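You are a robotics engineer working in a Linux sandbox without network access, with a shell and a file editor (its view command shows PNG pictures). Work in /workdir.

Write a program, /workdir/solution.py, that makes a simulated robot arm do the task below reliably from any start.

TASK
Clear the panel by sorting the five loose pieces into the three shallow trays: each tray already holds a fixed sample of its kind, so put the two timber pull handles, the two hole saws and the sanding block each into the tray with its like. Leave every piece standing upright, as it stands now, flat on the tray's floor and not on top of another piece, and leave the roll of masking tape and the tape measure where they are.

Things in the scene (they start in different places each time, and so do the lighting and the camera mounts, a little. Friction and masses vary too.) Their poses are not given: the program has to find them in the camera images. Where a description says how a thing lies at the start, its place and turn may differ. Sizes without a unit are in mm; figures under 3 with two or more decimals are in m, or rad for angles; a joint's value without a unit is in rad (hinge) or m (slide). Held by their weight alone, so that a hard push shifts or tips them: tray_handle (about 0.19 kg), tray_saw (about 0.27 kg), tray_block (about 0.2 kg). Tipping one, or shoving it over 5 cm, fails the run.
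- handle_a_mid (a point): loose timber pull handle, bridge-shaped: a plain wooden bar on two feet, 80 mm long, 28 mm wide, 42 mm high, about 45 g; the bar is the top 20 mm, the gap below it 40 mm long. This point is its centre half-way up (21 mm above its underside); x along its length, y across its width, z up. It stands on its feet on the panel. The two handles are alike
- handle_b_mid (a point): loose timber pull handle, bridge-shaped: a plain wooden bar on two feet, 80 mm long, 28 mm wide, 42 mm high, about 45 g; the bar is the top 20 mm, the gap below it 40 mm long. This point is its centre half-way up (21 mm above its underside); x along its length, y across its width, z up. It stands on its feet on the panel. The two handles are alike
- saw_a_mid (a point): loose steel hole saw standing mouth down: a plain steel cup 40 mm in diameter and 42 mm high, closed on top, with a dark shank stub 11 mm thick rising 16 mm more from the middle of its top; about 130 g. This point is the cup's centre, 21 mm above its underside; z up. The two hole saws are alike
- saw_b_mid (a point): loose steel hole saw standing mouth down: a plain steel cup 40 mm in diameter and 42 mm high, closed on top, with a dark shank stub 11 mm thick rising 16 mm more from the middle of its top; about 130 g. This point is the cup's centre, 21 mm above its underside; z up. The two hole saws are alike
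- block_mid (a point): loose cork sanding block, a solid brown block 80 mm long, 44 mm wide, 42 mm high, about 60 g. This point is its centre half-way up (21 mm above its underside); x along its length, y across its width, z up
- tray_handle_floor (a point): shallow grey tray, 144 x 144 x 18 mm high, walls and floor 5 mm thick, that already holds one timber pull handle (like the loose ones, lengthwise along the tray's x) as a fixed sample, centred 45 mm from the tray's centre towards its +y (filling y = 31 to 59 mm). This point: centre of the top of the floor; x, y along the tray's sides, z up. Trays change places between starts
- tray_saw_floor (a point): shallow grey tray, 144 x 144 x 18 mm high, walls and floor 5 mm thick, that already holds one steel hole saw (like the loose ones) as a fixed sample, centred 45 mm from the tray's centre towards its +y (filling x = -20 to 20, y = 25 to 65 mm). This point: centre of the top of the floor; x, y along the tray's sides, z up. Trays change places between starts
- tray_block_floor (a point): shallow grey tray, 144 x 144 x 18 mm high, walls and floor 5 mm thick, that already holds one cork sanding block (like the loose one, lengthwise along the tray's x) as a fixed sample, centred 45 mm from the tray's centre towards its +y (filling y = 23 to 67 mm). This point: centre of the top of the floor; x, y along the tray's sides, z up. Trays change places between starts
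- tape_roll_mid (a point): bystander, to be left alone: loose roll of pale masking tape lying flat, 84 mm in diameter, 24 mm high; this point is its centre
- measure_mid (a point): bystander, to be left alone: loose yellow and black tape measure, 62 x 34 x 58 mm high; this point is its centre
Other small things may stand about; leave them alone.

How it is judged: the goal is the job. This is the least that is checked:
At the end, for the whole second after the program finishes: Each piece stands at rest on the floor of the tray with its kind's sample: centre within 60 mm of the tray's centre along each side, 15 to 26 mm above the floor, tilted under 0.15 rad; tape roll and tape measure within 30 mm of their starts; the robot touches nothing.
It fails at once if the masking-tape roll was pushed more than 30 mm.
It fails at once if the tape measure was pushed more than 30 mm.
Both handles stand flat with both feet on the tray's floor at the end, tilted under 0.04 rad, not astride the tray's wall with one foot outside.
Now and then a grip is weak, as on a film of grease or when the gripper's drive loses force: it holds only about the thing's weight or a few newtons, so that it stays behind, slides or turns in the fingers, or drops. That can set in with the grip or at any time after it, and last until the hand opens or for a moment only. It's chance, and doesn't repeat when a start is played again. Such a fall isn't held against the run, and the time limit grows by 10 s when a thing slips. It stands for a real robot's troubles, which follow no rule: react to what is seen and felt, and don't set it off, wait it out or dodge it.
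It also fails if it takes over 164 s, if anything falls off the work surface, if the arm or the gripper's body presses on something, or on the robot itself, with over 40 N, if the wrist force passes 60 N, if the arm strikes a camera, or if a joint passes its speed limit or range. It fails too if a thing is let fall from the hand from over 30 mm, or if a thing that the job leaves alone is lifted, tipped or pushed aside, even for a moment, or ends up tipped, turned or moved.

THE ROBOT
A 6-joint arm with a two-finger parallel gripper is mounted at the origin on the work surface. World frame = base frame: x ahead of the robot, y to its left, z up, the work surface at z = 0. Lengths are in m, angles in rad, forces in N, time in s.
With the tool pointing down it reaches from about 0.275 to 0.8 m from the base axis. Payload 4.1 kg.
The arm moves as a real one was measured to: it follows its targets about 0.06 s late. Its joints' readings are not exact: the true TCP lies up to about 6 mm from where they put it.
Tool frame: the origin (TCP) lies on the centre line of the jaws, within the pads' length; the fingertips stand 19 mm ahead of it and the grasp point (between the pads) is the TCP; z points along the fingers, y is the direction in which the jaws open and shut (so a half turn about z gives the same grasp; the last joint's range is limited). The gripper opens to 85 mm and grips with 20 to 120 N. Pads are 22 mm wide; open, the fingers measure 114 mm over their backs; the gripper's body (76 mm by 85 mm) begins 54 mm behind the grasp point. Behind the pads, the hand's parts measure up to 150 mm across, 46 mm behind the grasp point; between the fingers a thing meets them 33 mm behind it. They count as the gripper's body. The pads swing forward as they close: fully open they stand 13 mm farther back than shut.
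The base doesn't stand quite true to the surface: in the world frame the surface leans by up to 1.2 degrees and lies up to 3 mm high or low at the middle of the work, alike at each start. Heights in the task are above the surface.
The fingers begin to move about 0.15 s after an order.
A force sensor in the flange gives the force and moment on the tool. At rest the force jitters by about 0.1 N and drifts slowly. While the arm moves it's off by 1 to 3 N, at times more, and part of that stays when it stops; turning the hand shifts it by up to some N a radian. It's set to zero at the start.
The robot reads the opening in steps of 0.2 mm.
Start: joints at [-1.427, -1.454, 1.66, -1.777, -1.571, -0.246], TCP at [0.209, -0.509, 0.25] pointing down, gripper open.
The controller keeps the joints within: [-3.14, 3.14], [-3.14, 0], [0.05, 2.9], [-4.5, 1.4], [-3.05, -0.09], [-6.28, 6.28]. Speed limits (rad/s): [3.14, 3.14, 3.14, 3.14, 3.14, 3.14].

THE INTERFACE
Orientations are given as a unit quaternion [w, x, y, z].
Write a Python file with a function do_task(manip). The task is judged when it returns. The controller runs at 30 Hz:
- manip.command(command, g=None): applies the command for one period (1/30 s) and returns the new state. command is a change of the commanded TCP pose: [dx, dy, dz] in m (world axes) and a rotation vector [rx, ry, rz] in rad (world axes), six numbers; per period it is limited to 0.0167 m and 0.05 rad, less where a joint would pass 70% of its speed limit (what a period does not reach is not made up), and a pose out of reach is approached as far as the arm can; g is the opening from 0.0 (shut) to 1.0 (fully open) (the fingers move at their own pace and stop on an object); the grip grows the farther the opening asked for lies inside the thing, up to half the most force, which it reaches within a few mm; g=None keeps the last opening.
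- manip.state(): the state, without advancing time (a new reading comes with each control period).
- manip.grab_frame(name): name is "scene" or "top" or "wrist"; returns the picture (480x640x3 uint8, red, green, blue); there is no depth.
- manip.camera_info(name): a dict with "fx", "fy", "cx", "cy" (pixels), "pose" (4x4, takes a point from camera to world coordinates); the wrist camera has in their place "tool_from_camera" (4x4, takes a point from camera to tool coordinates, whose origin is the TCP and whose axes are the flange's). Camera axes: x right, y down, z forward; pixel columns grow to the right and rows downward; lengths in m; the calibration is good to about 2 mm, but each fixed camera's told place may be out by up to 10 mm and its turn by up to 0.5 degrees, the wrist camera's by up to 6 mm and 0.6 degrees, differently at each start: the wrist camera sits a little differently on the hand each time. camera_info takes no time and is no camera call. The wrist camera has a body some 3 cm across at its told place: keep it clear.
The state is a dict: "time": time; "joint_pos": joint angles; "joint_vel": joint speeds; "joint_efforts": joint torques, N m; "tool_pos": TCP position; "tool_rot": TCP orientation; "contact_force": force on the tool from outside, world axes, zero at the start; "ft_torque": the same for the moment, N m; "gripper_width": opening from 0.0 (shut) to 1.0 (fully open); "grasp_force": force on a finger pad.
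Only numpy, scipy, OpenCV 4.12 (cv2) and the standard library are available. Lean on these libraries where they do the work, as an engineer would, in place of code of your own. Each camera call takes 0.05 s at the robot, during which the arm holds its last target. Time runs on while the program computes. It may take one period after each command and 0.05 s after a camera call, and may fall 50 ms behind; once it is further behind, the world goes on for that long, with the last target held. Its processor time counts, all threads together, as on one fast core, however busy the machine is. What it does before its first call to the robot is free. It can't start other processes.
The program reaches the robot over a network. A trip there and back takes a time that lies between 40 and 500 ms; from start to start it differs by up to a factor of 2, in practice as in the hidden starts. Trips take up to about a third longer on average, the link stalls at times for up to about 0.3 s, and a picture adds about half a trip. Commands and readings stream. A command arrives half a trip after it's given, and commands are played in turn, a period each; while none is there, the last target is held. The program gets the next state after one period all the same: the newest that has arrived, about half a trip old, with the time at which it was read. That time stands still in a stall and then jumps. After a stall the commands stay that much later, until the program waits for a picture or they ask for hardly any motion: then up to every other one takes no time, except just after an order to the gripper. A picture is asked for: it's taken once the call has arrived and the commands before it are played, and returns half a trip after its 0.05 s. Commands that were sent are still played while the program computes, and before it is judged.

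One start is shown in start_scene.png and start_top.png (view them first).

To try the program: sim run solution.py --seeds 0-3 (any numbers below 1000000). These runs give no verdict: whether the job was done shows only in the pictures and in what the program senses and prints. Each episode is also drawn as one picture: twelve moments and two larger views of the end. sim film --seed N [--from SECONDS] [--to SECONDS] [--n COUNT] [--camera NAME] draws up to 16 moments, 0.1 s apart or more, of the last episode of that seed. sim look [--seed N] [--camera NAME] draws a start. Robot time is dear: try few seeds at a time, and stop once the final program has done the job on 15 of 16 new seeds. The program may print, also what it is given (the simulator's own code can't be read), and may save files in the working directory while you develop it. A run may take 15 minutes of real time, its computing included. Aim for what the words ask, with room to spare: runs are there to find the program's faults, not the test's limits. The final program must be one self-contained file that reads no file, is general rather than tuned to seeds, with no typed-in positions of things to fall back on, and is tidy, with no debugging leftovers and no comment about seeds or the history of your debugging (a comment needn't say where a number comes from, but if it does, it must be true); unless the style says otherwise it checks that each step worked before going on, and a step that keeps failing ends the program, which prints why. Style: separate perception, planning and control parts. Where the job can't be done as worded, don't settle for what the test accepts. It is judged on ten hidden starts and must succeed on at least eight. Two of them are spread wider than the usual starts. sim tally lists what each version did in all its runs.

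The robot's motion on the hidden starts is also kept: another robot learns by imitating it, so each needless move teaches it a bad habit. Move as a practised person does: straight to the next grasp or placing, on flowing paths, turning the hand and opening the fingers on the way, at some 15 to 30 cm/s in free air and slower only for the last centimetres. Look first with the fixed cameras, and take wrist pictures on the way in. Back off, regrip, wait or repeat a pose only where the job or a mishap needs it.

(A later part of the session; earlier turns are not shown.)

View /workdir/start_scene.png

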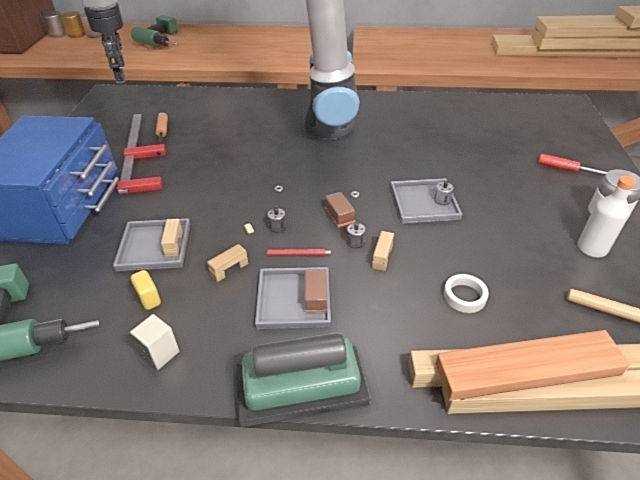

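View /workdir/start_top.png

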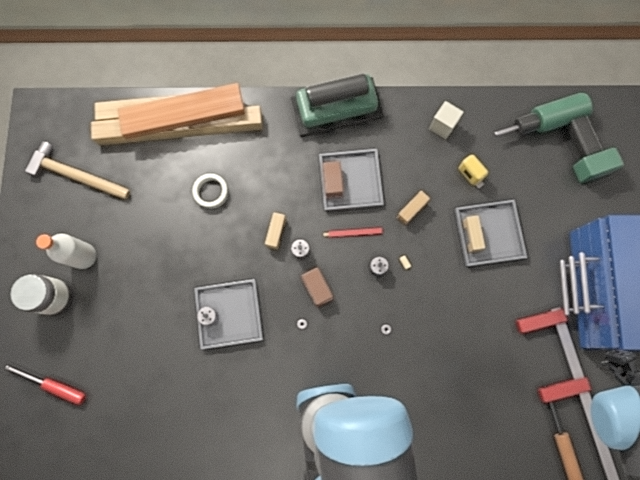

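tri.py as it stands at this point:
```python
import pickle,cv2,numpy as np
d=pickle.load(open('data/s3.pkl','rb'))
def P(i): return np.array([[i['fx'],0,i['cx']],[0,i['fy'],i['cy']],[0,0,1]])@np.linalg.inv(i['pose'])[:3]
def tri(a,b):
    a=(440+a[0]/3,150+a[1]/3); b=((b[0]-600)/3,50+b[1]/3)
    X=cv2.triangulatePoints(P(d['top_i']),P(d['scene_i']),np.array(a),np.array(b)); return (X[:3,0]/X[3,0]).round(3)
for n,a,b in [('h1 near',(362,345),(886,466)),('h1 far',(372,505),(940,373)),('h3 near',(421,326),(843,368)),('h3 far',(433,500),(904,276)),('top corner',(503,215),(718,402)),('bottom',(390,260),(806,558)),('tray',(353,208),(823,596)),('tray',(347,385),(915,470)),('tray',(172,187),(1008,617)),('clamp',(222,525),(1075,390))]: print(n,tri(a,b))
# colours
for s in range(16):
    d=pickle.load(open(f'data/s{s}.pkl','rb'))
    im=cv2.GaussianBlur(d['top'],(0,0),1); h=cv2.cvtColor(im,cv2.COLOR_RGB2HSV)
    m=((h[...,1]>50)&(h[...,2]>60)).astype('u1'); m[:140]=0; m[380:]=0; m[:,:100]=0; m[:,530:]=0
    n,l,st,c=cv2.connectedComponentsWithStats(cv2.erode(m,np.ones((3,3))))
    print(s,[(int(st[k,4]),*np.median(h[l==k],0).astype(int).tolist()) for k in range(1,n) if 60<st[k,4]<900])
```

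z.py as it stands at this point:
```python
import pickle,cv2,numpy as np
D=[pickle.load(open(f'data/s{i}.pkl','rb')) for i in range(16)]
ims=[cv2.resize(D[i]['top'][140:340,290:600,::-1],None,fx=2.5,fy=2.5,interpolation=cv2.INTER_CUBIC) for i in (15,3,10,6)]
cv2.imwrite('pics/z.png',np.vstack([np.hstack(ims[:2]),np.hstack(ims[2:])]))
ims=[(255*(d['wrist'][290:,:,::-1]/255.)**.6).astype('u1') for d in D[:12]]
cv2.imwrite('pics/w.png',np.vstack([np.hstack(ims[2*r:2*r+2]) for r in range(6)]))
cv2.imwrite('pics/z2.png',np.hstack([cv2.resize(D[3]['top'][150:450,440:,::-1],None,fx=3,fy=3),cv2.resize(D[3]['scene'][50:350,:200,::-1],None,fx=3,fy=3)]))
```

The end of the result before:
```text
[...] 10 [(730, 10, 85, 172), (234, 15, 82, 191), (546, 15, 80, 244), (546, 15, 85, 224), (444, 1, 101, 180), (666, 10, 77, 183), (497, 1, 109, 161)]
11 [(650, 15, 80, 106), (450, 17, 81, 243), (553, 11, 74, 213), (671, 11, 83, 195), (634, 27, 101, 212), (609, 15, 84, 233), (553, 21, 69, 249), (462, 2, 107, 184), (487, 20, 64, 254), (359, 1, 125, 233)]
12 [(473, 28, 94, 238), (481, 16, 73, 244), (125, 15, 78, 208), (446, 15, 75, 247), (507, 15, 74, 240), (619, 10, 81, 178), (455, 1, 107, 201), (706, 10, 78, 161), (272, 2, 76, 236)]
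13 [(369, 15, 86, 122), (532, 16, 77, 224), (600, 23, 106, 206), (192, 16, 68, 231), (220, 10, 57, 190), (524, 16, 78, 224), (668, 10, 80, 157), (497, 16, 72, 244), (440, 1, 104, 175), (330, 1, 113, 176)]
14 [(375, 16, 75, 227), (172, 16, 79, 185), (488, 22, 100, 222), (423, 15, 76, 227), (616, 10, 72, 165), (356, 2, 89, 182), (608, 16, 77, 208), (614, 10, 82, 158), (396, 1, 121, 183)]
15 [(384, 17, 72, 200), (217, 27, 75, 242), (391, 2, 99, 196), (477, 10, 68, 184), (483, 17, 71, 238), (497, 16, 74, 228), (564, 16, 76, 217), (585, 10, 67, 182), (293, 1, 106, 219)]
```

```bash
cd /workdir; mkdir -p src; cat > src/a_head.py <<'E'
"""Sort two pull handles, two hole saws and a sanding block into the trays holding their like.

Perception fits edge models of the known shapes to the pictures: the fixed cameras give the
layout, the wrist camera the last millimetres.  Planning chooses the order, grasps and tray
places that leave the hand room and keep the path short.  Control streams blended moves and
sets each piece down by touch.  Lengths are in m, angles in rad, forces in N.
"""
import itertools
from dataclasses import dataclass, field

import cv2
import numpy as np
from scipy import ndimage
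from scipy.spatial.transform import Rotation

cv2.setNumThreads(1)


class TaskError(Exception):
    """A step failed for good."""


# ======================================================================================
# Geometry of the things and of the hand
# ======================================================================================

def pose_of(position, yaw=0.0):
    pose = np.eye(4)
    pose[:2, :2] = [[np.cos(yaw), -np.sin(yaw)], [np.sin(yaw), np.cos(yaw)]]
    pose[:3, 3] = position
    return pose


def turned(rotvec):
    pose = np.eye(4)
    pose[:3, :3] = Rotation.from_rotvec(rotvec).as_matrix()
    return pose


def yaw_of(pose):
    return np.arctan2(pose[1, 0], pose[0, 0])


def tilt_of(pose):
    return np.arccos(np.clip(pose[2, 2], -1, 1))


def wrap(angle, period=2 * np.pi):
    return (angle + period / 2) % period - period / 2


def apply(pose, points):
    return points @ pose[:3, :3].T + pose[:3, 3]


def loop(corners):
    return list(zip(corners, corners[1:] + corners[:1]))


def prism(profile, half_width):
    """Edges of an (x, z) profile extruded along y."""
    near = [(x, -half_width, z) for x, z in profile]
    far = [(x, half_width, z) for x, z in profile]
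    return loop(near) + loop(far) + list(zip(near, far))


def square(half, z):
    return loop([(-half, -half, z), (half, -half, z), (half, half, z), (-half, half, z)])


class Shape:
    """A thing's sharp edges and the boxes that fill it, given in mm about its own origin."""

    def __init__(self, edges, boxes, spacing=4.0):
        points, tangents = [], []
        for start, end in np.array(edges, float):
            length = np.linalg.norm(end - start)
            count = max(int(length / spacing), 1)
            points.append(start + np.outer(np.linspace(0, 1, count + 2)[1:-1], end - start))
            tangents.append(np.tile((end - start) / length, (count, 1)))
        self.points, self.tangents = np.vstack(points) / 1000, np.vstack(tangents)
        self.boxes = np.array(boxes, float) / 1000

    def hides(self, points, eye, grow=-0.0004):
        """Which points (in the shape's frame) does it hide from the eye?"""
        ray = (eye - points)[:, None] + 1e-9
        low = (self.boxes[:, 0] - grow - points[:, None]) / ray
        high = (self.boxes[:, 1] + grow - points[:, None]) / ray
        enter, leave = np.minimum(low, high).max(2), np.maximum(low, high).min(2)
        return ((enter < leave) & (leave > 0)).any(1)

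    def outline(self, eye):
        """Points and directions of the edges seen from the eye."""
        seen = ~self.hides(self.points, eye)
        return self.points[seen], self.tangents[seen]


class Cup(Shape):
    """The hole saw: a cylinder with a stub on top."""

    def __init__(self, radius, half_height, boxes):
        self.radius, self.half_height = radius / 1000, half_height / 1000
        self.boxes = np.array(boxes, float) / 1000

    def outline(self, eye):
        angle = np.linspace(0, 2 * np.pi, 48, endpoint=False)
        radial = np.c_[np.cos(angle), np.sin(angle), 0 * angle]
        facing = radial @ eye > self.radius
        points, tangents = [], []
        for end in (1, -1):
            rim = radial[facing | (end * eye[2] > self.half_height)]
            points.append(rim * self.radius + [0, 0, end * self.half_height])
            tangents.append(np.c_[-rim[:, 1], rim[:, 0], rim[:, 2]])
        distance = np.hypot(eye[0], eye[1])
        if distance > 0.25 * abs(eye[2]) + self.radius:
            heights = np.linspace(-0.8, 0.8, 8) * self.half_height
            for side in (1, -1):
                graze = np.arctan2(eye[1], eye[0]) + side * np.arccos(self.radius / distance)
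                points.append(np.c_[np.tile([np.cos(graze), np.sin(graze)], (8, 1)) * self.radius, heights])
                tangents.append(np.tile([0.0, 0.0, 1.0], (8, 1)))
        return np.vstack(points), np.vstack(tangents)


SHAPES = {
    "handle": Shape(prism([(-40, -21), (-20, -21), (-20, 1), (20, 1), (20, -21), (40, -21), (40, 21), (-40, 21)], 14),
                    [[(-40, -14, 1), (40, 14, 21)], [(-40, -14, -21), (-20, 14, 21)], [(20, -14, -21), (40, 14, 21)]]),
    "block": Shape(prism([(-40, -21), (40, -21), (40, 21), (-40, 21)], 22), [[(-40, -22, -21), (40, 22, 21)]]),
    "saw": Cup(20, 21, [[(-19, -19, -21), (19, 19, 21)], [(-5.5, -5.5, 21), (5.5, 5.5, 37)]]),
}
TRAY = Shape(square(72, 13) + square(67, 13) + square(67, 0) + square(72, -5),
             [[(-72, -72, -5), (72, 72, 0)], [(-72, -72, -5), (-67, 72, 13)], [(67, -72, -5), (72, 72, 13)],
              [(-72, -72, -5), (72, -67, 13)], [(-72, 67, -5), (72, 72, 13)]], spacing=7.0)
LOOSE_COUNT = {"handle": 2, "saw": 2, "block": 1}
WIDTH = {"handle": 0.028, "saw": 0.040, "block": 0.044}
HALF_HEIGHT = 0.021
TRAY_HALF, TRAY_INNER_HALF, TRAY_FLOOR, TRAY_RIM = 0.072, 0.067, 0.005, 0.018
SAMPLE_IN_TRAY = pose_of([0, 0.045, HALF_HEIGHT])
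FULL_OPENING = 0.085
REACH = (0.275, 0.80)

E
cat > src/b_fit.py <<'E'

# ======================================================================================
# Perception
# ======================================================================================

def sample(image, pixels):
    """Bilinear look-up at an (n, m, 2) array of pixel positions."""
    return cv2.remap(image, pixels.astype(np.float32), None, cv2.INTER_LINEAR)


class View:
    """A picture, its camera, and the picture's edges."""

    def __init__(self, image, info, pose, blur):
        self.image, self.pose = image, pose
        self.matrix = np.array([[info["fx"], 0, info["cx"]], [0, info["fy"], info["cy"]], [0, 0, 1]])
        self.occluders = []
        mix = np.float32([[0.33, 0.34, 0.33], [1.0, 0.0, -1.0]])
        planes = cv2.GaussianBlur(cv2.transform(image.astype(np.float32), mix), (0, 0), blur)
        self.gx = cv2.Sobel(planes, cv2.CV_32F, 1, 0, scale=1 / 8)
        self.gy = cv2.Sobel(planes, cv2.CV_32F, 0, 1, scale=1 / 8)
        both = np.float32([[1, 1]])
        xx, yy, xy = (cv2.transform(p, both) for p in (self.gx * self.gx, self.gy * self.gy, self.gx * self.gy))
        energy = xx + yy + np.float32((3.0 / blur) ** 2)
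        # Edge directions as doubled angles, saturating with contrast so that lighting matters little.
        self.direction = cv2.merge([(xx - yy) / energy, 2 * xy / energy])

    @property
    def eye(self):
        return self.pose[:3, 3]

    def project(self, points):
        rays = (points - self.eye) @ (self.pose[:3, :3] @ self.matrix.T)
        return rays[..., :2] / rays[..., 2:]

    def outline(self, shape, pose):
        """World points, pixels and pixel normals of the shape's edges in sight, and their share."""
        points, tangents = shape.outline(apply(np.linalg.inv(pose), self.eye))
        points, tangents = apply(pose, points), tangents @ pose[:3, :3].T
        pixels = self.project(points)
        along = self.project(points + 0.001 * tangents) - pixels
        length = np.linalg.norm(along, axis=1)
        keep = length > 0.35 * length.max()
        total = keep.sum()
        keep &= (pixels > 4).all(1) & (pixels < np.array(self.image.shape[1::-1]) - 5).all(1)
        for other, other_pose in self.occluders:
            inverse = np.linalg.inv(other_pose)
            keep &= ~other.hides(apply(inverse, points), apply(inverse, self.eye), grow=0.002)
        normals = np.c_[-along[keep, 1], along[keep, 0]] / length[keep, None]
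        return points[keep], pixels[keep], normals, keep.sum() / total

    def agreement(self, pixels, normals, direction=None):
        """How well edges with these normals match the picture: 1 for all, about 0 for none."""
        doubled = np.c_[normals[:, 0] ** 2 - normals[:, 1] ** 2, 2 * normals[:, 0] * normals[:, 1]]
        found = sample(self.direction if direction is None else direction, pixels)
        return found.reshape(len(pixels), -1) @ doubled.ravel().astype(np.float32) / max(len(normals), 12)

    def score(self, shape, pose):
        _, pixels, normals, _ = self.outline(shape, pose)
        return float(self.agreement(pixels[None], normals)[0]) if len(pixels) else 0.0

    def search(self, shape, poses, shifts):
        """The best match among the poses, each moved by each of the shifts."""
        best, best_score = poses[0], -np.inf
        for pose in poses:
            points, _, normals, _ = self.outline(shape, pose)
            if len(points) < 12:
                continue
            step = max(len(points) // 60, 1)
            scores = self.agreement(self.project(points[::step] + shifts[:, None]), normals[::step])
            if scores.max() > best_score:
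                best, best_score = pose_of(shifts[scores.argmax()]) @ pose, scores.max()
        return best

    def edge_offsets(self, pixels, normals, reach):
        """Distance along each normal to the nearest strong edge, and a weight for it."""
        steps = np.arange(-reach - 0.5, reach + 0.6, 0.5)
        line = pixels[:, None] + steps[:, None] * normals[:, None]
        slope = np.linalg.norm(sample(self.gx, line) * normals[:, :1, None]
                               + sample(self.gy, line) * normals[:, 1:, None], axis=2)
        left, middle, right = slope[:, :-2], slope[:, 1:-1], slope[:, 2:]
        merit = (middle >= left) * (middle > right) * middle / (middle + 4) * np.exp(-(steps[1:-1] / reach) ** 2)
        at = np.arange(len(pixels)), merit.argmax(1)
        fraction = (right[at] - left[at]) / (2 * np.maximum(2 * middle[at] - left[at] - right[at], 1e-6))
        weight = (merit[at] > 0) * middle[at] ** 2 / (middle[at] ** 2 + 9)
        return steps[1:-1][at[1]] + 0.5 * np.clip(fraction, -0.5, 0.5), weight

    def refine(self, shape, pose, freedom, reaches=(5, 4, 3, 2)):
        """Pull the outline onto the picture's edges.

        freedom holds the expected size of the six corrections: world shifts, then turns.
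        """
        pose, freedom, total = pose.copy(), np.array(freedom, float), np.zeros(6)
        for reach in reaches:
            points, pixels, normals, _ = self.outline(shape, pose)
            if len(points) < 12:
                break
            offsets, weight = self.edge_offsets(pixels, normals, reach)
            moved = self.project(points + 1e-4 * np.eye(3)[:, None]) - pixels
            by_shift = (moved * normals).sum(2).T / 1e-4
            jacobian = np.c_[by_shift, np.cross(points - pose[:3, 3], by_shift)] * freedom
            step = np.zeros(6)
            for _ in range(4):
                robust = 0.25 * weight / (1 + ((offsets - jacobian @ step) / (0.35 * reach)) ** 2)
                weighted = jacobian.T * robust
                step = np.linalg.solve(weighted @ jacobian + np.eye(6), weighted @ offsets - total)
            total += step
            pose[:3, :3] = Rotation.from_rotvec((step * freedom)[3:]).as_matrix() @ pose[:3, :3]
            pose[:3, 3] += (step * freedom)[:3]
        return pose

    def colour(self, pose, half_size):
        """Median colour over a patch of a piece's top."""
        grid = np.array(list(itertools.product(np.linspace(-1, 1, 9), np.linspace(-1, 1, 3), [1]))) * half_size
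        return np.median(sample(self.image, self.project(apply(pose, grid))[None])[0].astype(float), axis=0)


def shift_grid(radius, step):
    line = np.arange(-round(radius / step), round(radius / step) + 1) * step
    shifts = np.array(list(itertools.product(line, line, [0.0])))
    return shifts[np.linalg.norm(shifts, axis=1) <= radius + step / 2]


def spun(pose, yaws):
    """The pose turned about the vertical through its own origin."""
    return [pose_of(pose[:3, 3], yaw) @ pose_of(-pose[:3, 3]) @ pose for yaw in yaws]

E
cat > src/c_survey.py <<'E'

class Plan:
    """The work area as a metric picture: rows run along x, columns along y."""
    CELL = 0.0025
    ORIGIN = np.array([0.10, -0.70])
    SIZE = (312, 560)

    @classmethod
    def of(cls, view, height):
        to_world = np.array([[0, cls.CELL, cls.ORIGIN[0]], [cls.CELL, 0, cls.ORIGIN[1]], [0, 0, height]])
        to_world[:, 2] -= view.eye
        return cv2.warpPerspective(view.image, view.matrix @ view.pose[:3, :3].T @ to_world, cls.SIZE[::-1],
                                   flags=cv2.INTER_LINEAR | cv2.WARP_INVERSE_MAP,
                                   borderMode=cv2.BORDER_REPLICATE).astype(np.float32)

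    @classmethod
    def world(cls, cells):
        return cls.ORIGIN + cls.CELL * np.asarray(cells)

    @classmethod
    def stencil(cls, radius, yaw=0.0):
        """Coordinates of a square patch's cells in a frame turned by yaw."""
        x, y = np.mgrid[-round(radius / cls.CELL):round(radius / cls.CELL) + 1,
                        -round(radius / cls.CELL):round(radius / cls.CELL) + 1] * cls.CELL
        return x * np.cos(yaw) + y * np.sin(yaw), y * np.cos(yaw) - x * np.sin(yaw)

    @classmethod
    def peaks(cls, responses, yaws, count, apart, height):
        """Poses at the strongest local maxima within reach, over all the turns tried."""
        responses = np.array(responses)
        best = responses.max(0)
        cells = np.argwhere(best == cv2.dilate(best, np.ones((int(apart / cls.CELL) | 1,) * 2, np.uint8)))
        distance = np.linalg.norm(cls.world(cells), axis=1)
        cells = cells[(distance > REACH[0] - 0.02) & (distance < REACH[1] + 0.03)]
        cells = cells[np.argsort(-best[tuple(cells.T)])[:count]]
        return [(pose_of([*cls.world(cell), height], yaws[responses[:, cell[0], cell[1]].argmax()]), best[tuple(cell)])
                for cell in cells]


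def contrast_filter(inside, outside):
    return (inside / inside.sum() - outside / outside.sum()).astype(np.float32)


def propose_trays(top):
    """Square frames of thin bright lines."""
    grey = Plan.of(top, TRAY_RIM).mean(2)
    ridge = np.minimum(cv2.morphologyEx(grey, cv2.MORPH_TOPHAT, np.ones((5, 5), np.uint8)) / 30, 1)
    yaws, responses = np.radians(np.arange(-45, 45, 4.5)), []
    for yaw in yaws:
        off_rim = np.abs(np.abs(Plan.stencil(0.11, yaw)).max(0) - (TRAY_HALF + TRAY_INNER_HALF) / 2)
        responses.append(cv2.filter2D(ridge, -1, contrast_filter(off_rim < 0.003, (off_rim > 0.005) & (off_rim < 0.011))))
    return Plan.peaks(responses, yaws, 6, 0.16, TRAY_FLOOR)


def warmth(image):
    """1 where the colour is that of wood or cork, 0 where it is grey, red, green or blue."""
    red, green, blue = cv2.split(cv2.GaussianBlur(image, (0, 0), 0.7))
    return np.clip(((red - blue) / (red + 20) - 0.10) / 0.08, 0, 1) * (green - blue > 0.17 * (red - blue))


def propose_bars(top):
    """Warm-coloured patches about the size of a handle or the block."""
    warm = warmth(Plan.of(top, 1.5 * HALF_HEIGHT)).astype(np.float32)
    yaws, responses = np.radians(np.arange(-90, 90, 15)), []
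    for yaw in yaws:
        x, y = np.abs(Plan.stencil(0.07, yaw))
        margin = np.maximum(x - 0.046, y - 0.027)
        responses.append(cv2.filter2D(warm, -1, contrast_filter((x < 0.039) & (y < 0.015), (margin > 0) & (margin < 0.008))))
    return [(pose, response) for pose, response in Plan.peaks(responses, yaws, 10, 0.055, HALF_HEIGHT) if response > 0.4]


def propose_saws(top):
    """Bright discs with a dark middle."""
    grey = Plan.of(top, 2 * HALF_HEIGHT).mean(2)
    radius = np.hypot(*Plan.stencil(0.025))
    template = np.interp(radius, [0.004, 0.008, 0.013, 0.015, 0.018, 0.022], [0.1, 0.65, 0.65, 1, 1, 0]).astype(np.float32)
    match = np.pad(cv2.matchTemplate(grey, template, cv2.TM_CCOEFF_NORMED), len(template) // 2)
    spread = np.sqrt(np.maximum(cv2.blur(grey * grey, template.shape) - cv2.blur(grey, template.shape) ** 2, 0))
    return Plan.peaks([match * np.minimum(spread / 12, 1)], [0.0], 8, 0.05, HALF_HEIGHT)

E
cat > t1.py <<'E'
import pickle,time,sys
exec(''.join(open('src/'+f).read() for f in ('a_head.py','b_fit.py','c_survey.py')))
np.set_printoptions(precision=3,suppress=True,linewidth=200)
FLAT=(.005,.005,0,0,0,.15)
for s in range(16):
    d=pickle.load(open(f'data/s{s}.pkl','rb'))
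    t=time.process_time()
    top=View(d['top'],d['top_i'],d['top_i']['pose'],0.7); sc=View(d['scene'],d['scene_i'],d['scene_i']['pose'],0.7)
    t1=time.process_time()
    T=propose_trays(top);t2=time.process_time();B=propose_bars(top);t3=time.process_time();S=propose_saws(top);t4=time.process_time()
    print(s,np.diff([t,t1,t2,t3,t4]))
    def ev(sh,p,ys):
        p=top.refine(sh,top.search(sh,spun(p,ys),shift_grid(.006,.002)),FLAT,(2,1.5))
        q=sc.refine(sh,sc.search(sh,[p],shift_grid(.036,.003)),FLAT,(2,1.5))
        return p,top.score(sh,p),sc.score(sh,q),(q-p)[:2,3]*1000
    for p,r in T[:4]:
        p,a,b,o=ev(TRAY,p,[0]); print('  T %.2f %.2f %.2f'%(r,a,b),p[:2,3],o.round())
    for p,r in B:
        p1,a,b,o=ev(SHAPES['handle'],p,[-.12,0,.12]);p2,a2,b2,o2=ev(SHAPES['block'],p,[-.12,0,.12]);c=top.colour(p1,[.025,.007,.021]);c2=sc.colour(pose_of([*o/1000,0])@p1,[.025,.007,.021])
        f=lambda c:'h%.2f y%.2f'%((c[1]-c[2])/(c[0]-c[2]),(c[1]-c[2])/c[1])
        if s<4 or s==15: print('  B %.2f h %.2f %.2f b %.2f %.2f'%(r,a,b,a2,b2),p1[:2,3],o.round(),f(c),f(c2),c)
    for p,r in S[:5]:
        p,a,b,o=ev(SHAPES['saw'],p,[0]); print('  S %.2f %.2f %.2f'%(r,a,b),p[:2,3],o.round())
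E
OMP_NUM_THREADS=1 python3 t1.py
```

```text
0 [0.04  0.276 0.191 0.014]
  T 0.80 0.86 0.59 [ 0.355 -0.238] [-24.  -8.]
  T 0.70 0.83 0.80 [ 0.618 -0.062] [-19.  -0.]
  T 0.64 0.73 0.69 [0.54  0.338] [-14.  -2.]
  T 0.24 0.18 0.26 [ 0.452 -0.662] [30. 23.]
  B 1.00 h 0.89 0.73 b 0.77 0.51 [ 0.362 -0.194] [-32.  -4.] h0.48 y0.17 h0.49 y0.15 [254. 214. 177.]
  B 0.96 h 0.91 0.72 b 0.67 0.55 [0.501 0.134] [-20.   0.] h0.45 y0.20 h0.44 y0.16 [247. 199. 159.]
  B 0.94 h 0.95 0.68 b 0.61 0.52 [ 0.476 -0.064] [-23.  -2.] h0.48 y0.19 h0.43 y0.14 [251. 209. 170.]
  B 0.83 h 0.38 0.42 b 0.49 0.38 [ 0.649 -0.333] [-37.  -7.] h0.83 y0.42 h0.85 y0.40 [249. 230. 134.]
  B 0.81 h 0.50 0.49 b 0.70 0.74 [0.544 0.372] [-19.   4.] h0.35 y0.15 h0.29 y0.09 [185. 144. 122.]
  B 0.72 h 0.46 0.40 b 0.87 0.75 [0.59  0.085] [-31.   2.] h0.34 y0.17 h0.32 y0.13 [175. 133. 111.]
  S 0.89 0.81 0.64 [ 0.612 -0.186] [-19.  -2.]
  S 0.88 0.81 0.50 [ 0.561 -0.241] [-20.  -2.]
  S 0.73 0.66 0.48 [0.214 0.395] [21. -5.]
  S 0.67 0.41 0.51 [ 0.67  -0.335] [-32.  -8.]
  S 0.66 0.68 0.51 [ 0.615 -0.017] [-23.  -1.]
1 [0.03  0.254 0.188 0.013]
  T 0.81 0.85 0.82 [ 0.684 -0.04 ] [ 18. -14.]
  T 0.72 0.83 0.75 [ 0.484 -0.395] [ 15. -13.]
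  T 0.56 0.81 0.66 [0.409 0.249] [ 20. -15.]
  T 0.27 0.06 0.21 [ 0.417 -0.592] [-24. -28.]
  B 0.95 h 0.91 0.83 b 0.69 0.51 [0.678 0.005] [ 15. -14.] h0.81 y0.21 h0.52 y0.19 [255. 243. 193.]
  B 0.94 h 0.55 0.48 b 0.79 0.67 [0.402 0.287] [ 19. -13.] h0.36 y0.15 h0.27 y0.06 [210. 165. 140.]
  B 0.93 h 0.85 0.67 b 0.67 0.34 [ 0.534 -0.039] [ 19. -14.] h0.94 y0.19 h0.53 y0.18 [255. 252. 203.]
  B 0.89 h 0.93 0.77 b 0.63 0.50 [0.521 0.05 ] [ 21. -15.] h0.86 y0.20 h0.52 y0.18 [255. 247. 198.]
  B 0.78 h 0.32 0.25 b 0.44 0.24 [ 0.632 -0.308] [ 20. -29.] h1.00 y0.41 h0.88 y0.45 [255. 255. 151.]
  B 0.75 h 0.63 0.26 b 0.86 0.77 [0.643 0.106] [ 21. -12.] h0.36 y0.15 h0.28 y0.08 [199. 156. 132.]
  S 0.90 0.84 0.68 [ 0.5   -0.245] [ 18. -13.]
  S 0.88 0.88 0.75 [0.446 0.096] [ 22. -15.]
  S 0.66 0.62 0.22 [0.198 0.405] [ 27. -17.]
  S 0.65 0.69 0.58 [ 0.485 -0.352] [ 12. -13.]
  S 0.62 0.43 0.53 [ 0.651 -0.31 ] [  6. -17.]
2 [0.026 0.213 0.143 0.01 ]
  T 0.71 0.83 0.84 [0.583 0.034] [-6.  6.]
  T 0.68 0.82 0.76 [ 0.581 -0.406] [-8. 17.]
  T 0.48 0.83 0.76 [0.457 0.335] [-2.  2.]
  T 0.27 0.17 0.11 [ 0.458 -0.576] [ -9. -38.]
  B 0.98 h 0.86 0.75 b 0.60 0.54 [0.463 0.381] [-9.  2.] h0.64 y0.19 h0.81 y0.18 [255. 230. 186.]
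  B 0.97 h 0.94 0.78 b 0.71 0.47 [ 0.428 -0.059] [-5.  8.] h0.54 y0.20 h0.69 y0.18 [253. 216. 173.]
  B 0.91 h 0.95 0.74 b 0.65 0.52 [ 0.519 -0.103] [-7.  7.] h0.53 y0.20 h0.66 y0.19 [254. 216. 173.]
  B 0.85 h 0.42 0.37 b 0.60 0.60 [ 0.588 -0.354] [-16.   3.] h0.34 y0.17 h0.32 y0.14 [155. 117.  97.]
  B 0.77 h 0.55 0.57 b 0.52 0.43 [ 0.639 -0.276] [-23.   8.] h0.75 y0.42 h0.83 y0.39 [246. 216. 125.]
  B 0.76 h 0.56 0.57 b 0.81 0.77 [0.626 0.282] [-12. -25.] h0.33 y0.12 h0.25 y0.01 [185. 149. 131.]
  B 0.44 h 0.21 0.17 b 0.11 0.14 [ 0.552 -0.178] [-4. 37.] h0.50 y0.03 h0.20 y0.01 [99. 96. 93.]
  B 0.44 h 0.21 0.17 b 0.12 0.16 [ 0.559 -0.178] [-9. 37.] h0.60 y0.03 h0.20 y0.01 [98. 96. 93.]
  B 0.44 h 0.20 0.17 b 0.11 0.16 [ 0.559 -0.178] [-9. 37.] h0.50 y0.03 h0.20 y0.01 [99. 96. 93.]
  B 0.44 h 0.26 0.25 b 0.16 0.23 [ 0.516 -0.174] [-10.  32.] h0.38 y0.03 h0.00 y0.00 [99. 94. 91.]
  S 0.86 0.80 0.65 [0.474 0.174] [-3.  5.]
  S 0.86 0.77 0.65 [ 0.451 -0.263] [-6. 11.]
  S 0.66 0.60 0.31 [0.213 0.395] [ 6. 12.]
  S 0.61 0.36 0.51 [ 0.541 -0.109] [-6.  8.]
  S 0.60 0.45 0.49 [ 0.651 -0.258] [-20.  10.]
3 [0.02  0.202 0.148 0.013]
  T 0.70 0.80 0.81 [ 0.539 -0.466] [-3. 11.]
  T 0.68 0.91 0.83 [0.522 0.072] [6. 6.]
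  T 0.53 0.81 0.69 [0.399 0.347] [11.  4.]
  T 0.28 0.24 0.12 [ 0.45  -0.672] [34. -3.]
  B 1.00 h 0.92 0.86 b 0.64 0.56 [0.521 0.118] [2. 6.] h0.64 y0.20 h0.81 y0.19 [255. 230. 185.]
  B 0.93 h 0.94 0.78 b 0.59 0.55 [ 0.492 -0.125] [3. 8.] h0.56 y0.21 h0.70 y0.20 [255. 219. 174.]
  B 0.93 h 0.64 0.51 b 0.85 0.77 [0.38  0.201] [19.  6.] h0.35 y0.15 h0.34 y0.17 [182. 143. 122.]
  B 0.87 h 0.86 0.76 b 0.53 0.51 [ 0.551 -0.269] [0. 9.] h0.52 y0.21 h0.61 y0.21 [252. 211. 166.]
  B 0.87 h 0.53 0.34 b 0.74 0.61 [0.397 0.385] [12.  4.] h0.34 y0.14 h0.34 y0.17 [186. 146. 125.]
  B 0.78 h 0.35 0.60 b 0.45 0.41 [ 0.651 -0.3  ] [-12.  13.] h0.75 y0.40 h0.89 y0.41 [255. 225. 136.]
  S 0.87 0.82 0.63 [ 0.563 -0.104] [6. 8.]
  S 0.81 0.83 0.69 [0.64 0.24] [10.  5.]
  S 0.62 0.42 0.53 [ 0.671 -0.29 ] [-12.   8.]
  S 0.62 0.65 0.29 [0.209 0.385] [18. 12.]
  S 0.59 0.62 0.51 [ 0.543 -0.421] [-5.  9.]
4 [0.022 0.183 0.141 0.01 ]
  T 0.80 0.83 0.63 [ 0.496 -0.4  ] [ -3. -11.]
  T 0.62 0.85 0.69 [0.427 0.411] [2. 2.]
  T 0.59 0.74 0.78 [ 0.609 -0.004] [-0.  4.]
  T 0.29 0.52 0.28 [ 0.339 -0.709] [-23.  26.]
  S 0.92 0.77 0.82 [0.479 0.023] [-4. -2.]
  S 0.89 0.81 0.85 [0.587 0.169] [0. 2.]
  S 0.73 0.76 0.76 [0.613 0.041] [-5. -0.]
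  S 0.65 0.44 0.49 [ 0.687 -0.378] [-13. -11.]
  S 0.62 0.60 0.45 [0.201 0.392] [38.  4.]
5 [0.017 0.186 0.182 0.013]
  T 0.76 0.83 0.69 [ 0.42  -0.273] [  3. -10.]
  T 0.65 0.81 0.82 [0.557 0.324] [ 9. -4.]
  T 0.60 0.80 0.79 [ 0.664 -0.034] [-0. -4.]
  T 0.26 0.26 0.31 [ 0.429 -0.517] [-3. 18.]
  S 0.88 0.86 0.71 [ 0.508 -0.069] [ 2. -6.]
  S 0.86 0.82 0.77 [0.414 0.274] [ 4. -5.]
  S 0.77 0.66 0.27 [0.206 0.39 ] [ 4. -4.]
  S 0.73 0.76 0.65 [0.564 0.368] [ 0. -3.]
  S 0.68 0.41 0.51 [ 0.658 -0.314] [-11. -11.]
6 [0.029 0.266 0.196 0.013]
  T 0.67 0.75 0.66 [ 0.494 -0.427] [4. 5.]
  T 0.66 0.80 0.77 [ 0.706 -0.079] [10.  3.]
  T 0.63 0.80 0.62 [0.349 0.434] [20. -2.]
  T 0.27 0.15 0.22 [ 0.421 -0.667] [-38.  -3.]
  S 0.89 0.86 0.76 [ 0.58  -0.271] [5. 2.]
  S 0.89 0.73 0.83 [0.498 0.267] [13.  2.]
  S 0.68 0.81 0.73 [0.351 0.478] [11.  2.]
  S 0.60 0.48 0.37 [0.44  0.008] [14.  6.]
  S 0.59 0.30 0.20 [ 0.301 -0.578] [-23. -19.]
7 [0.028 0.262 0.196 0.014]
  T 0.79 0.83 0.75 [ 0.531 -0.414] [-16.  11.]
  T 0.62 0.77 0.65 [0.5   0.367] [2. 8.]
  T 0.59 0.83 0.81 [0.542 0.122] [-3.  8.]
  T 0.27 0.17 0.09 [ 0.429 -0.665] [-7. 32.]
  S 0.91 0.90 0.62 [0.411 0.093] [-3.  9.]
  S 0.90 0.83 0.53 [0.367 0.241] [ 1. 10.]
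  S 0.77 0.83 0.59 [0.536 0.167] [-6.  8.]
  S 0.63 0.64 0.31 [0.207 0.387] [37.  1.]
  S 0.62 0.31 0.44 [ 0.558 -0.365] [-21.  -0.]
8 [0.027 0.251 0.187 0.013]
  T 0.70 0.85 0.75 [ 0.575 -0.025] [15.  4.]
  T 0.69 0.74 0.79 [ 0.486 -0.408] [3. 6.]
  T 0.67 0.88 0.72 [0.418 0.297] [23.  1.]
  T 0.25 0.17 0.18 [ 0.441 -0.61 ] [-16. -22.]
  S 0.91 0.89 0.69 [ 0.441 -0.047] [16.  5.]
  S 0.87 0.80 0.86 [ 0.598 -0.298] [9. 5.]
  S 0.64 0.62 0.26 [0.207 0.389] [35.  7.]
  S 0.64 0.49 0.43 [ 0.706 -0.312] [-3.  4.]
  S 0.59 0.34 0.37 [0.437 0.343] [20. -0.]
9 [0.027 0.258 0.191 0.013]
  T 0.74 0.84 0.72 [ 0.465 -0.382] [-15.   7.]
  T 0.74 0.80 0.86 [ 0.669 -0.1  ] [-13.   2.]
  T 0.55 0.71 0.68 [0.555 0.433] [-9. -0.]
  T 0.31 0.36 0.25 [ 0.443 -0.515] [ 5. 28.]
  S 0.92 0.85 0.65 [0.494 0.042] [-10.   1.]
  S 0.91 0.80 0.72 [ 0.597 -0.287] [-12.   4.]
  S 0.72 0.59 0.38 [0.221 0.395] [ 29. -11.]
  S 0.62 0.51 0.43 [ 0.715 -0.346] [-35.   7.]
  S 0.62 0.69 0.57 [ 0.661 -0.056] [-16.   1.]
10 [0.026 0.252 0.185 0.012]
  T 0.77 0.84 0.80 [ 0.656 -0.084] [10.  9.]
  T 0.76 0.80 0.70 [ 0.493 -0.381] [ 4. 10.]
  T 0.61 0.79 0.64 [0.431 0.368] [14.  7.]
  T 0.33 0.30 0.17 [ 0.434 -0.515] [-10.  18.]
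  S 0.90 0.91 0.69 [ 0.453 -0.047] [6. 9.]
  S 0.87 0.83 0.63 [ 0.514 -0.147] [6. 9.]
  S 0.72 0.65 0.23 [0.21  0.394] [16. 12.]
  S 0.65 0.48 0.46 [ 0.696 -0.332] [-33.  15.]
  S 0.65 0.74 0.54 [ 0.652 -0.039] [2. 7.]
11 [0.025 0.241 0.17  0.012]
  T 0.75 0.81 0.75 [ 0.367 -0.312] [ 3. -8.]
  T 0.65 0.82 0.70 [ 0.656 -0.029] [10. -7.]
  T 0.64 0.84 0.72 [0.331 0.246] [14. -8.]
  T 0.27 0.21 0.27 [ 0.789 -0.012] [18.  7.]
  S 0.93 0.93 0.81 [0.431 0.04 ] [ 8. -7.]
  S 0.90 0.81 0.89 [ 0.633 -0.278] [ 5. -9.]
  S 0.77 0.81 0.68 [ 0.373 -0.267] [ -4. -10.]
  S 0.65 0.45 0.48 [ 0.643 -0.374] [-11. -13.]
  S 0.60 0.34 0.38 [0.498 0.135] [10. -3.]
12 [0.027 0.257 0.192 0.013]
  T 0.68 0.83 0.85 [0.687 0.09 ] [12. -5.]
  T 0.60 0.82 0.66 [ 0.516 -0.369] [12. -3.]
  T 0.59 0.78 0.65 [0.41  0.459] [ 23. -11.]
  T 0.28 0.18 0.09 [ 0.446 -0.568] [14. 35.]
  S 0.89 0.80 0.69 [0.527 0.194] [17. -6.]
  S 0.86 0.85 0.70 [0.513 0.286] [19. -7.]
  S 0.70 0.75 0.71 [0.694 0.135] [ 8. -6.]
  S 0.64 0.45 0.27 [0.209 0.391] [27.  1.]
  S 0.58 0.56 0.48 [ 0.694 -0.295] [11. 31.]
13 [0.026 0.255 0.189 0.013]
  T 0.76 0.79 0.77 [ 0.528 -0.34 ] [-15.  -0.]
  T 0.69 0.79 0.88 [0.692 0.084] [-7. -4.]
  T 0.47 0.70 0.68 [0.575 0.349] [ 2. -0.]
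  T 0.30 0.42 0.18 [ 0.357 -0.703] [ 3. 35.]
  S 0.92 0.83 0.65 [ 0.392 -0.182] [-10.  -2.]
  S 0.89 0.84 0.60 [0.558 0.055] [-6. -3.]
  S 0.76 0.71 0.57 [0.7   0.129] [-12.  -3.]
  S 0.75 0.67 0.22 [0.214 0.401] [ 6. -6.]
  S 0.67 0.41 0.52 [ 0.699 -0.292] [-27.  -6.]
14 [0.029 0.261 0.194 0.013]
  T 0.81 0.87 0.76 [ 0.497 -0.33 ] [ 2. -0.]
  T 0.72 0.82 0.84 [0.711 0.008] [  5. -10.]
  T 0.58 0.75 0.79 [0.567 0.266] [  6. -11.]
  T 0.26 0.21 0.38 [ 0.439 -0.513] [ 3. 36.]
  S 0.90 0.82 0.65 [0.487 0.022] [ 6. -3.]
  S 0.87 0.82 0.59 [0.539 0.081] [ 7. -4.]
  S 0.64 0.77 0.46 [ 0.494 -0.285] [-3. -4.]
  S 0.62 0.63 0.25 [0.203 0.4  ] [14.  8.]
  S 0.61 0.35 0.40 [0.388 0.263] [8. 1.]
15 [0.024 0.252 0.196 0.013]
  T 0.65 0.82 0.74 [0.4   0.462] [11. -9.]
  T 0.60 0.83 0.83 [ 0.579 -0.028] [ 3. -0.]
  T 0.37 0.80 0.81 [ 0.548 -0.433] [ 0. -1.]
  T 0.26 0.32 0.42 [ 0.41  -0.467] [-6. -7.]
  B 0.99 h 0.86 0.86 b 0.67 0.61 [0.529 0.132] [ 7. -3.] h0.57 y0.18 h0.59 y0.17 [241. 211. 172.]
  B 0.99 h 0.55 0.51 b 0.72 0.74 [0.574 0.024] [  1. -15.] h0.35 y0.12 h0.31 y0.14 [186. 152. 134.]
  B 0.97 h 0.88 0.78 b 0.67 0.54 [0.445 0.254] [10. -4.] h0.56 y0.19 h0.51 y0.16 [236. 205. 166.]
  B 0.96 h 0.83 0.72 b 0.64 0.46 [0.406 0.504] [ 9. -6.] h0.55 y0.20 h0.53 y0.18 [224. 193. 155.]
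  B 0.96 h 0.62 0.41 b 0.48 0.48 [ 0.665 -0.289] [-15.  -4.] h1.00 y0.25 h1.00 y0.39 [255. 255. 191.]
  B 0.96 h 0.56 0.40 b 0.76 0.75 [ 0.384 -0.202] [6. 4.] h0.34 y0.11 h0.31 y0.15 [184. 151. 134.]
  S 0.89 0.91 0.54 [ 0.444 -0.049] [6. 1.]
  S 0.79 0.84 0.62 [ 0.648 -0.19 ] [2. 0.]
  S 0.64 0.70 0.45 [ 0.554 -0.393] [-7.  2.]
  S 0.63 0.37 0.40 [ 0.392 -0.223] [5. 3.]
  S 0.58 0.35 0.33 [0.385 0.504] [4. 1.]
```

```bash
cd /workdir; cat > t2.py <<'E'
import pickle,time,sys
exec(''.join(open('src/'+f).read() for f in ('a_head.py','b_fit.py','c_survey.py')))
np.set_printoptions(precision=2,suppress=True,linewidth=200)
def pads(tip=6,th=7,back=-31):
    e=[];b=[]
    for s in (1,-1):
        i,o=s*42.5,s*(42.5+th)
        e+=[((11,i,back),(11,i,tip)),((11,o,back),(11,o,tip)),((11,i,tip),(11,o,tip)),((9,i,tip),(-9,i,tip)),((-11,i,tip-2),(-11,i,-14)),((11,i,back),(11,o,back))]
        b.append([(-11,min(i,o),back),(11,max(i,o),tip)])
    return Shape(e,b,1.5)
ims=[]
for th in (6.5,7.5,7):
  P=pads(th=th);R=[]
  ims=[]
  for s in range(16):
    d=pickle.load(open(f'data/s{s}.pkl','rb'))
    v=View(d['wrist'],d['wrist_i'],d['wrist_i']['tool_from_camera'],1.0)
    g=np.array(list(itertools.product(*[np.arange(-7,7.1,1)/1000]*3)))
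    t=time.process_time()
    p=v.search(P,[np.eye(4)],g); p=v.refine(P,p,(.004,.004,.004,.006,.006,.006),(4,3,2,2))
    R.append([*p[:3,3]*1000,*np.degrees(Rotation.from_matrix(p[:3,:3]).as_rotvec()),v.score(P,p),time.process_time()-t])
    im=(255*(d['wrist'][...,::-1]/255.)**.6).astype('u1'); im=cv2.resize(im,None,fx=2,fy=2)
    for q in v.outline(P,p)[1]: cv2.circle(im,(int(q[0]*2+1),int(q[1]*2+1)),1,(0,0,255),-1)
    ims.append(np.hstack([im[620:,40:320],im[620:,740:1000]]))
  print(th,np.mean(R,0),np.std(R,0))
print(np.array(R))
cv2.imwrite('pics/w.png',np.vstack([np.hstack(ims[3*r:3*r+3]) for r in range(3)]))
E
OMP_NUM_THREADS=1 python3 t2.py
```

View /workdir/pics/w.png

```text
6.5 [-0.92  1.01 -2.22 -0.01 -0.01  0.02  0.68  0.03] [2.33 2.44 2.47 0.17 0.04 0.14 0.07 0.  ]
7.5 [-1.32  0.63 -2.05 -0.13 -0.02  0.12  0.52  0.02] [2.32 2.63 2.64 0.16 0.05 0.11 0.06 0.01]
7 [-1.47  0.66 -1.96 -0.09 -0.02  0.09  0.65  0.03] [2.08 2.6  2.63 0.15 0.04 0.1  0.09 0.  ]
[[-3.7   3.08 -3.55  0.13 -0.01 -0.03  0.77  0.02]
 [-3.18 -2.89 -2.22 -0.02 -0.07  0.04  0.61  0.03]
 [-4.92  1.85 -0.39 -0.13 -0.01  0.21  0.77  0.03]
 [-0.03  1.25 -3.73  0.13 -0.01  0.    0.78  0.03]
 [ 0.06  1.28  3.19 -0.01 -0.04  0.09  0.57  0.03]
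 [ 3.46  2.58  1.38 -0.19 -0.04  0.23  0.62  0.03]
 [-0.77  3.03 -5.68 -0.06 -0.07 -0.02  0.64  0.03]
 [ 0.06 -0.79 -2.68 -0.37 -0.06  0.23  0.62  0.03]
 [-1.66 -0.78 -2.53 -0.09  0.03  0.31  0.6   0.03]
 [-0.75  3.5  -2.82 -0.17  0.01  0.07  0.67  0.03]
 [-2.82 -2.74  0.97 -0.42  0.02  0.1   0.59  0.03]
 [-4.16  1.87 -4.66 -0.14 -0.06  0.09  0.46  0.03]
 [-2.29 -2.98  2.53 -0.08 -0.08 -0.01  0.5   0.03]
 [-0.77  4.1  -3.71 -0.15  0.02  0.18  0.66  0.03]
 [-2.85  2.46 -2.39  0.08  0.05  0.    0.75  0.02]
 [ 0.83 -4.29 -5.11 -0.03  0.04  0.02  0.75  0.03]]
```

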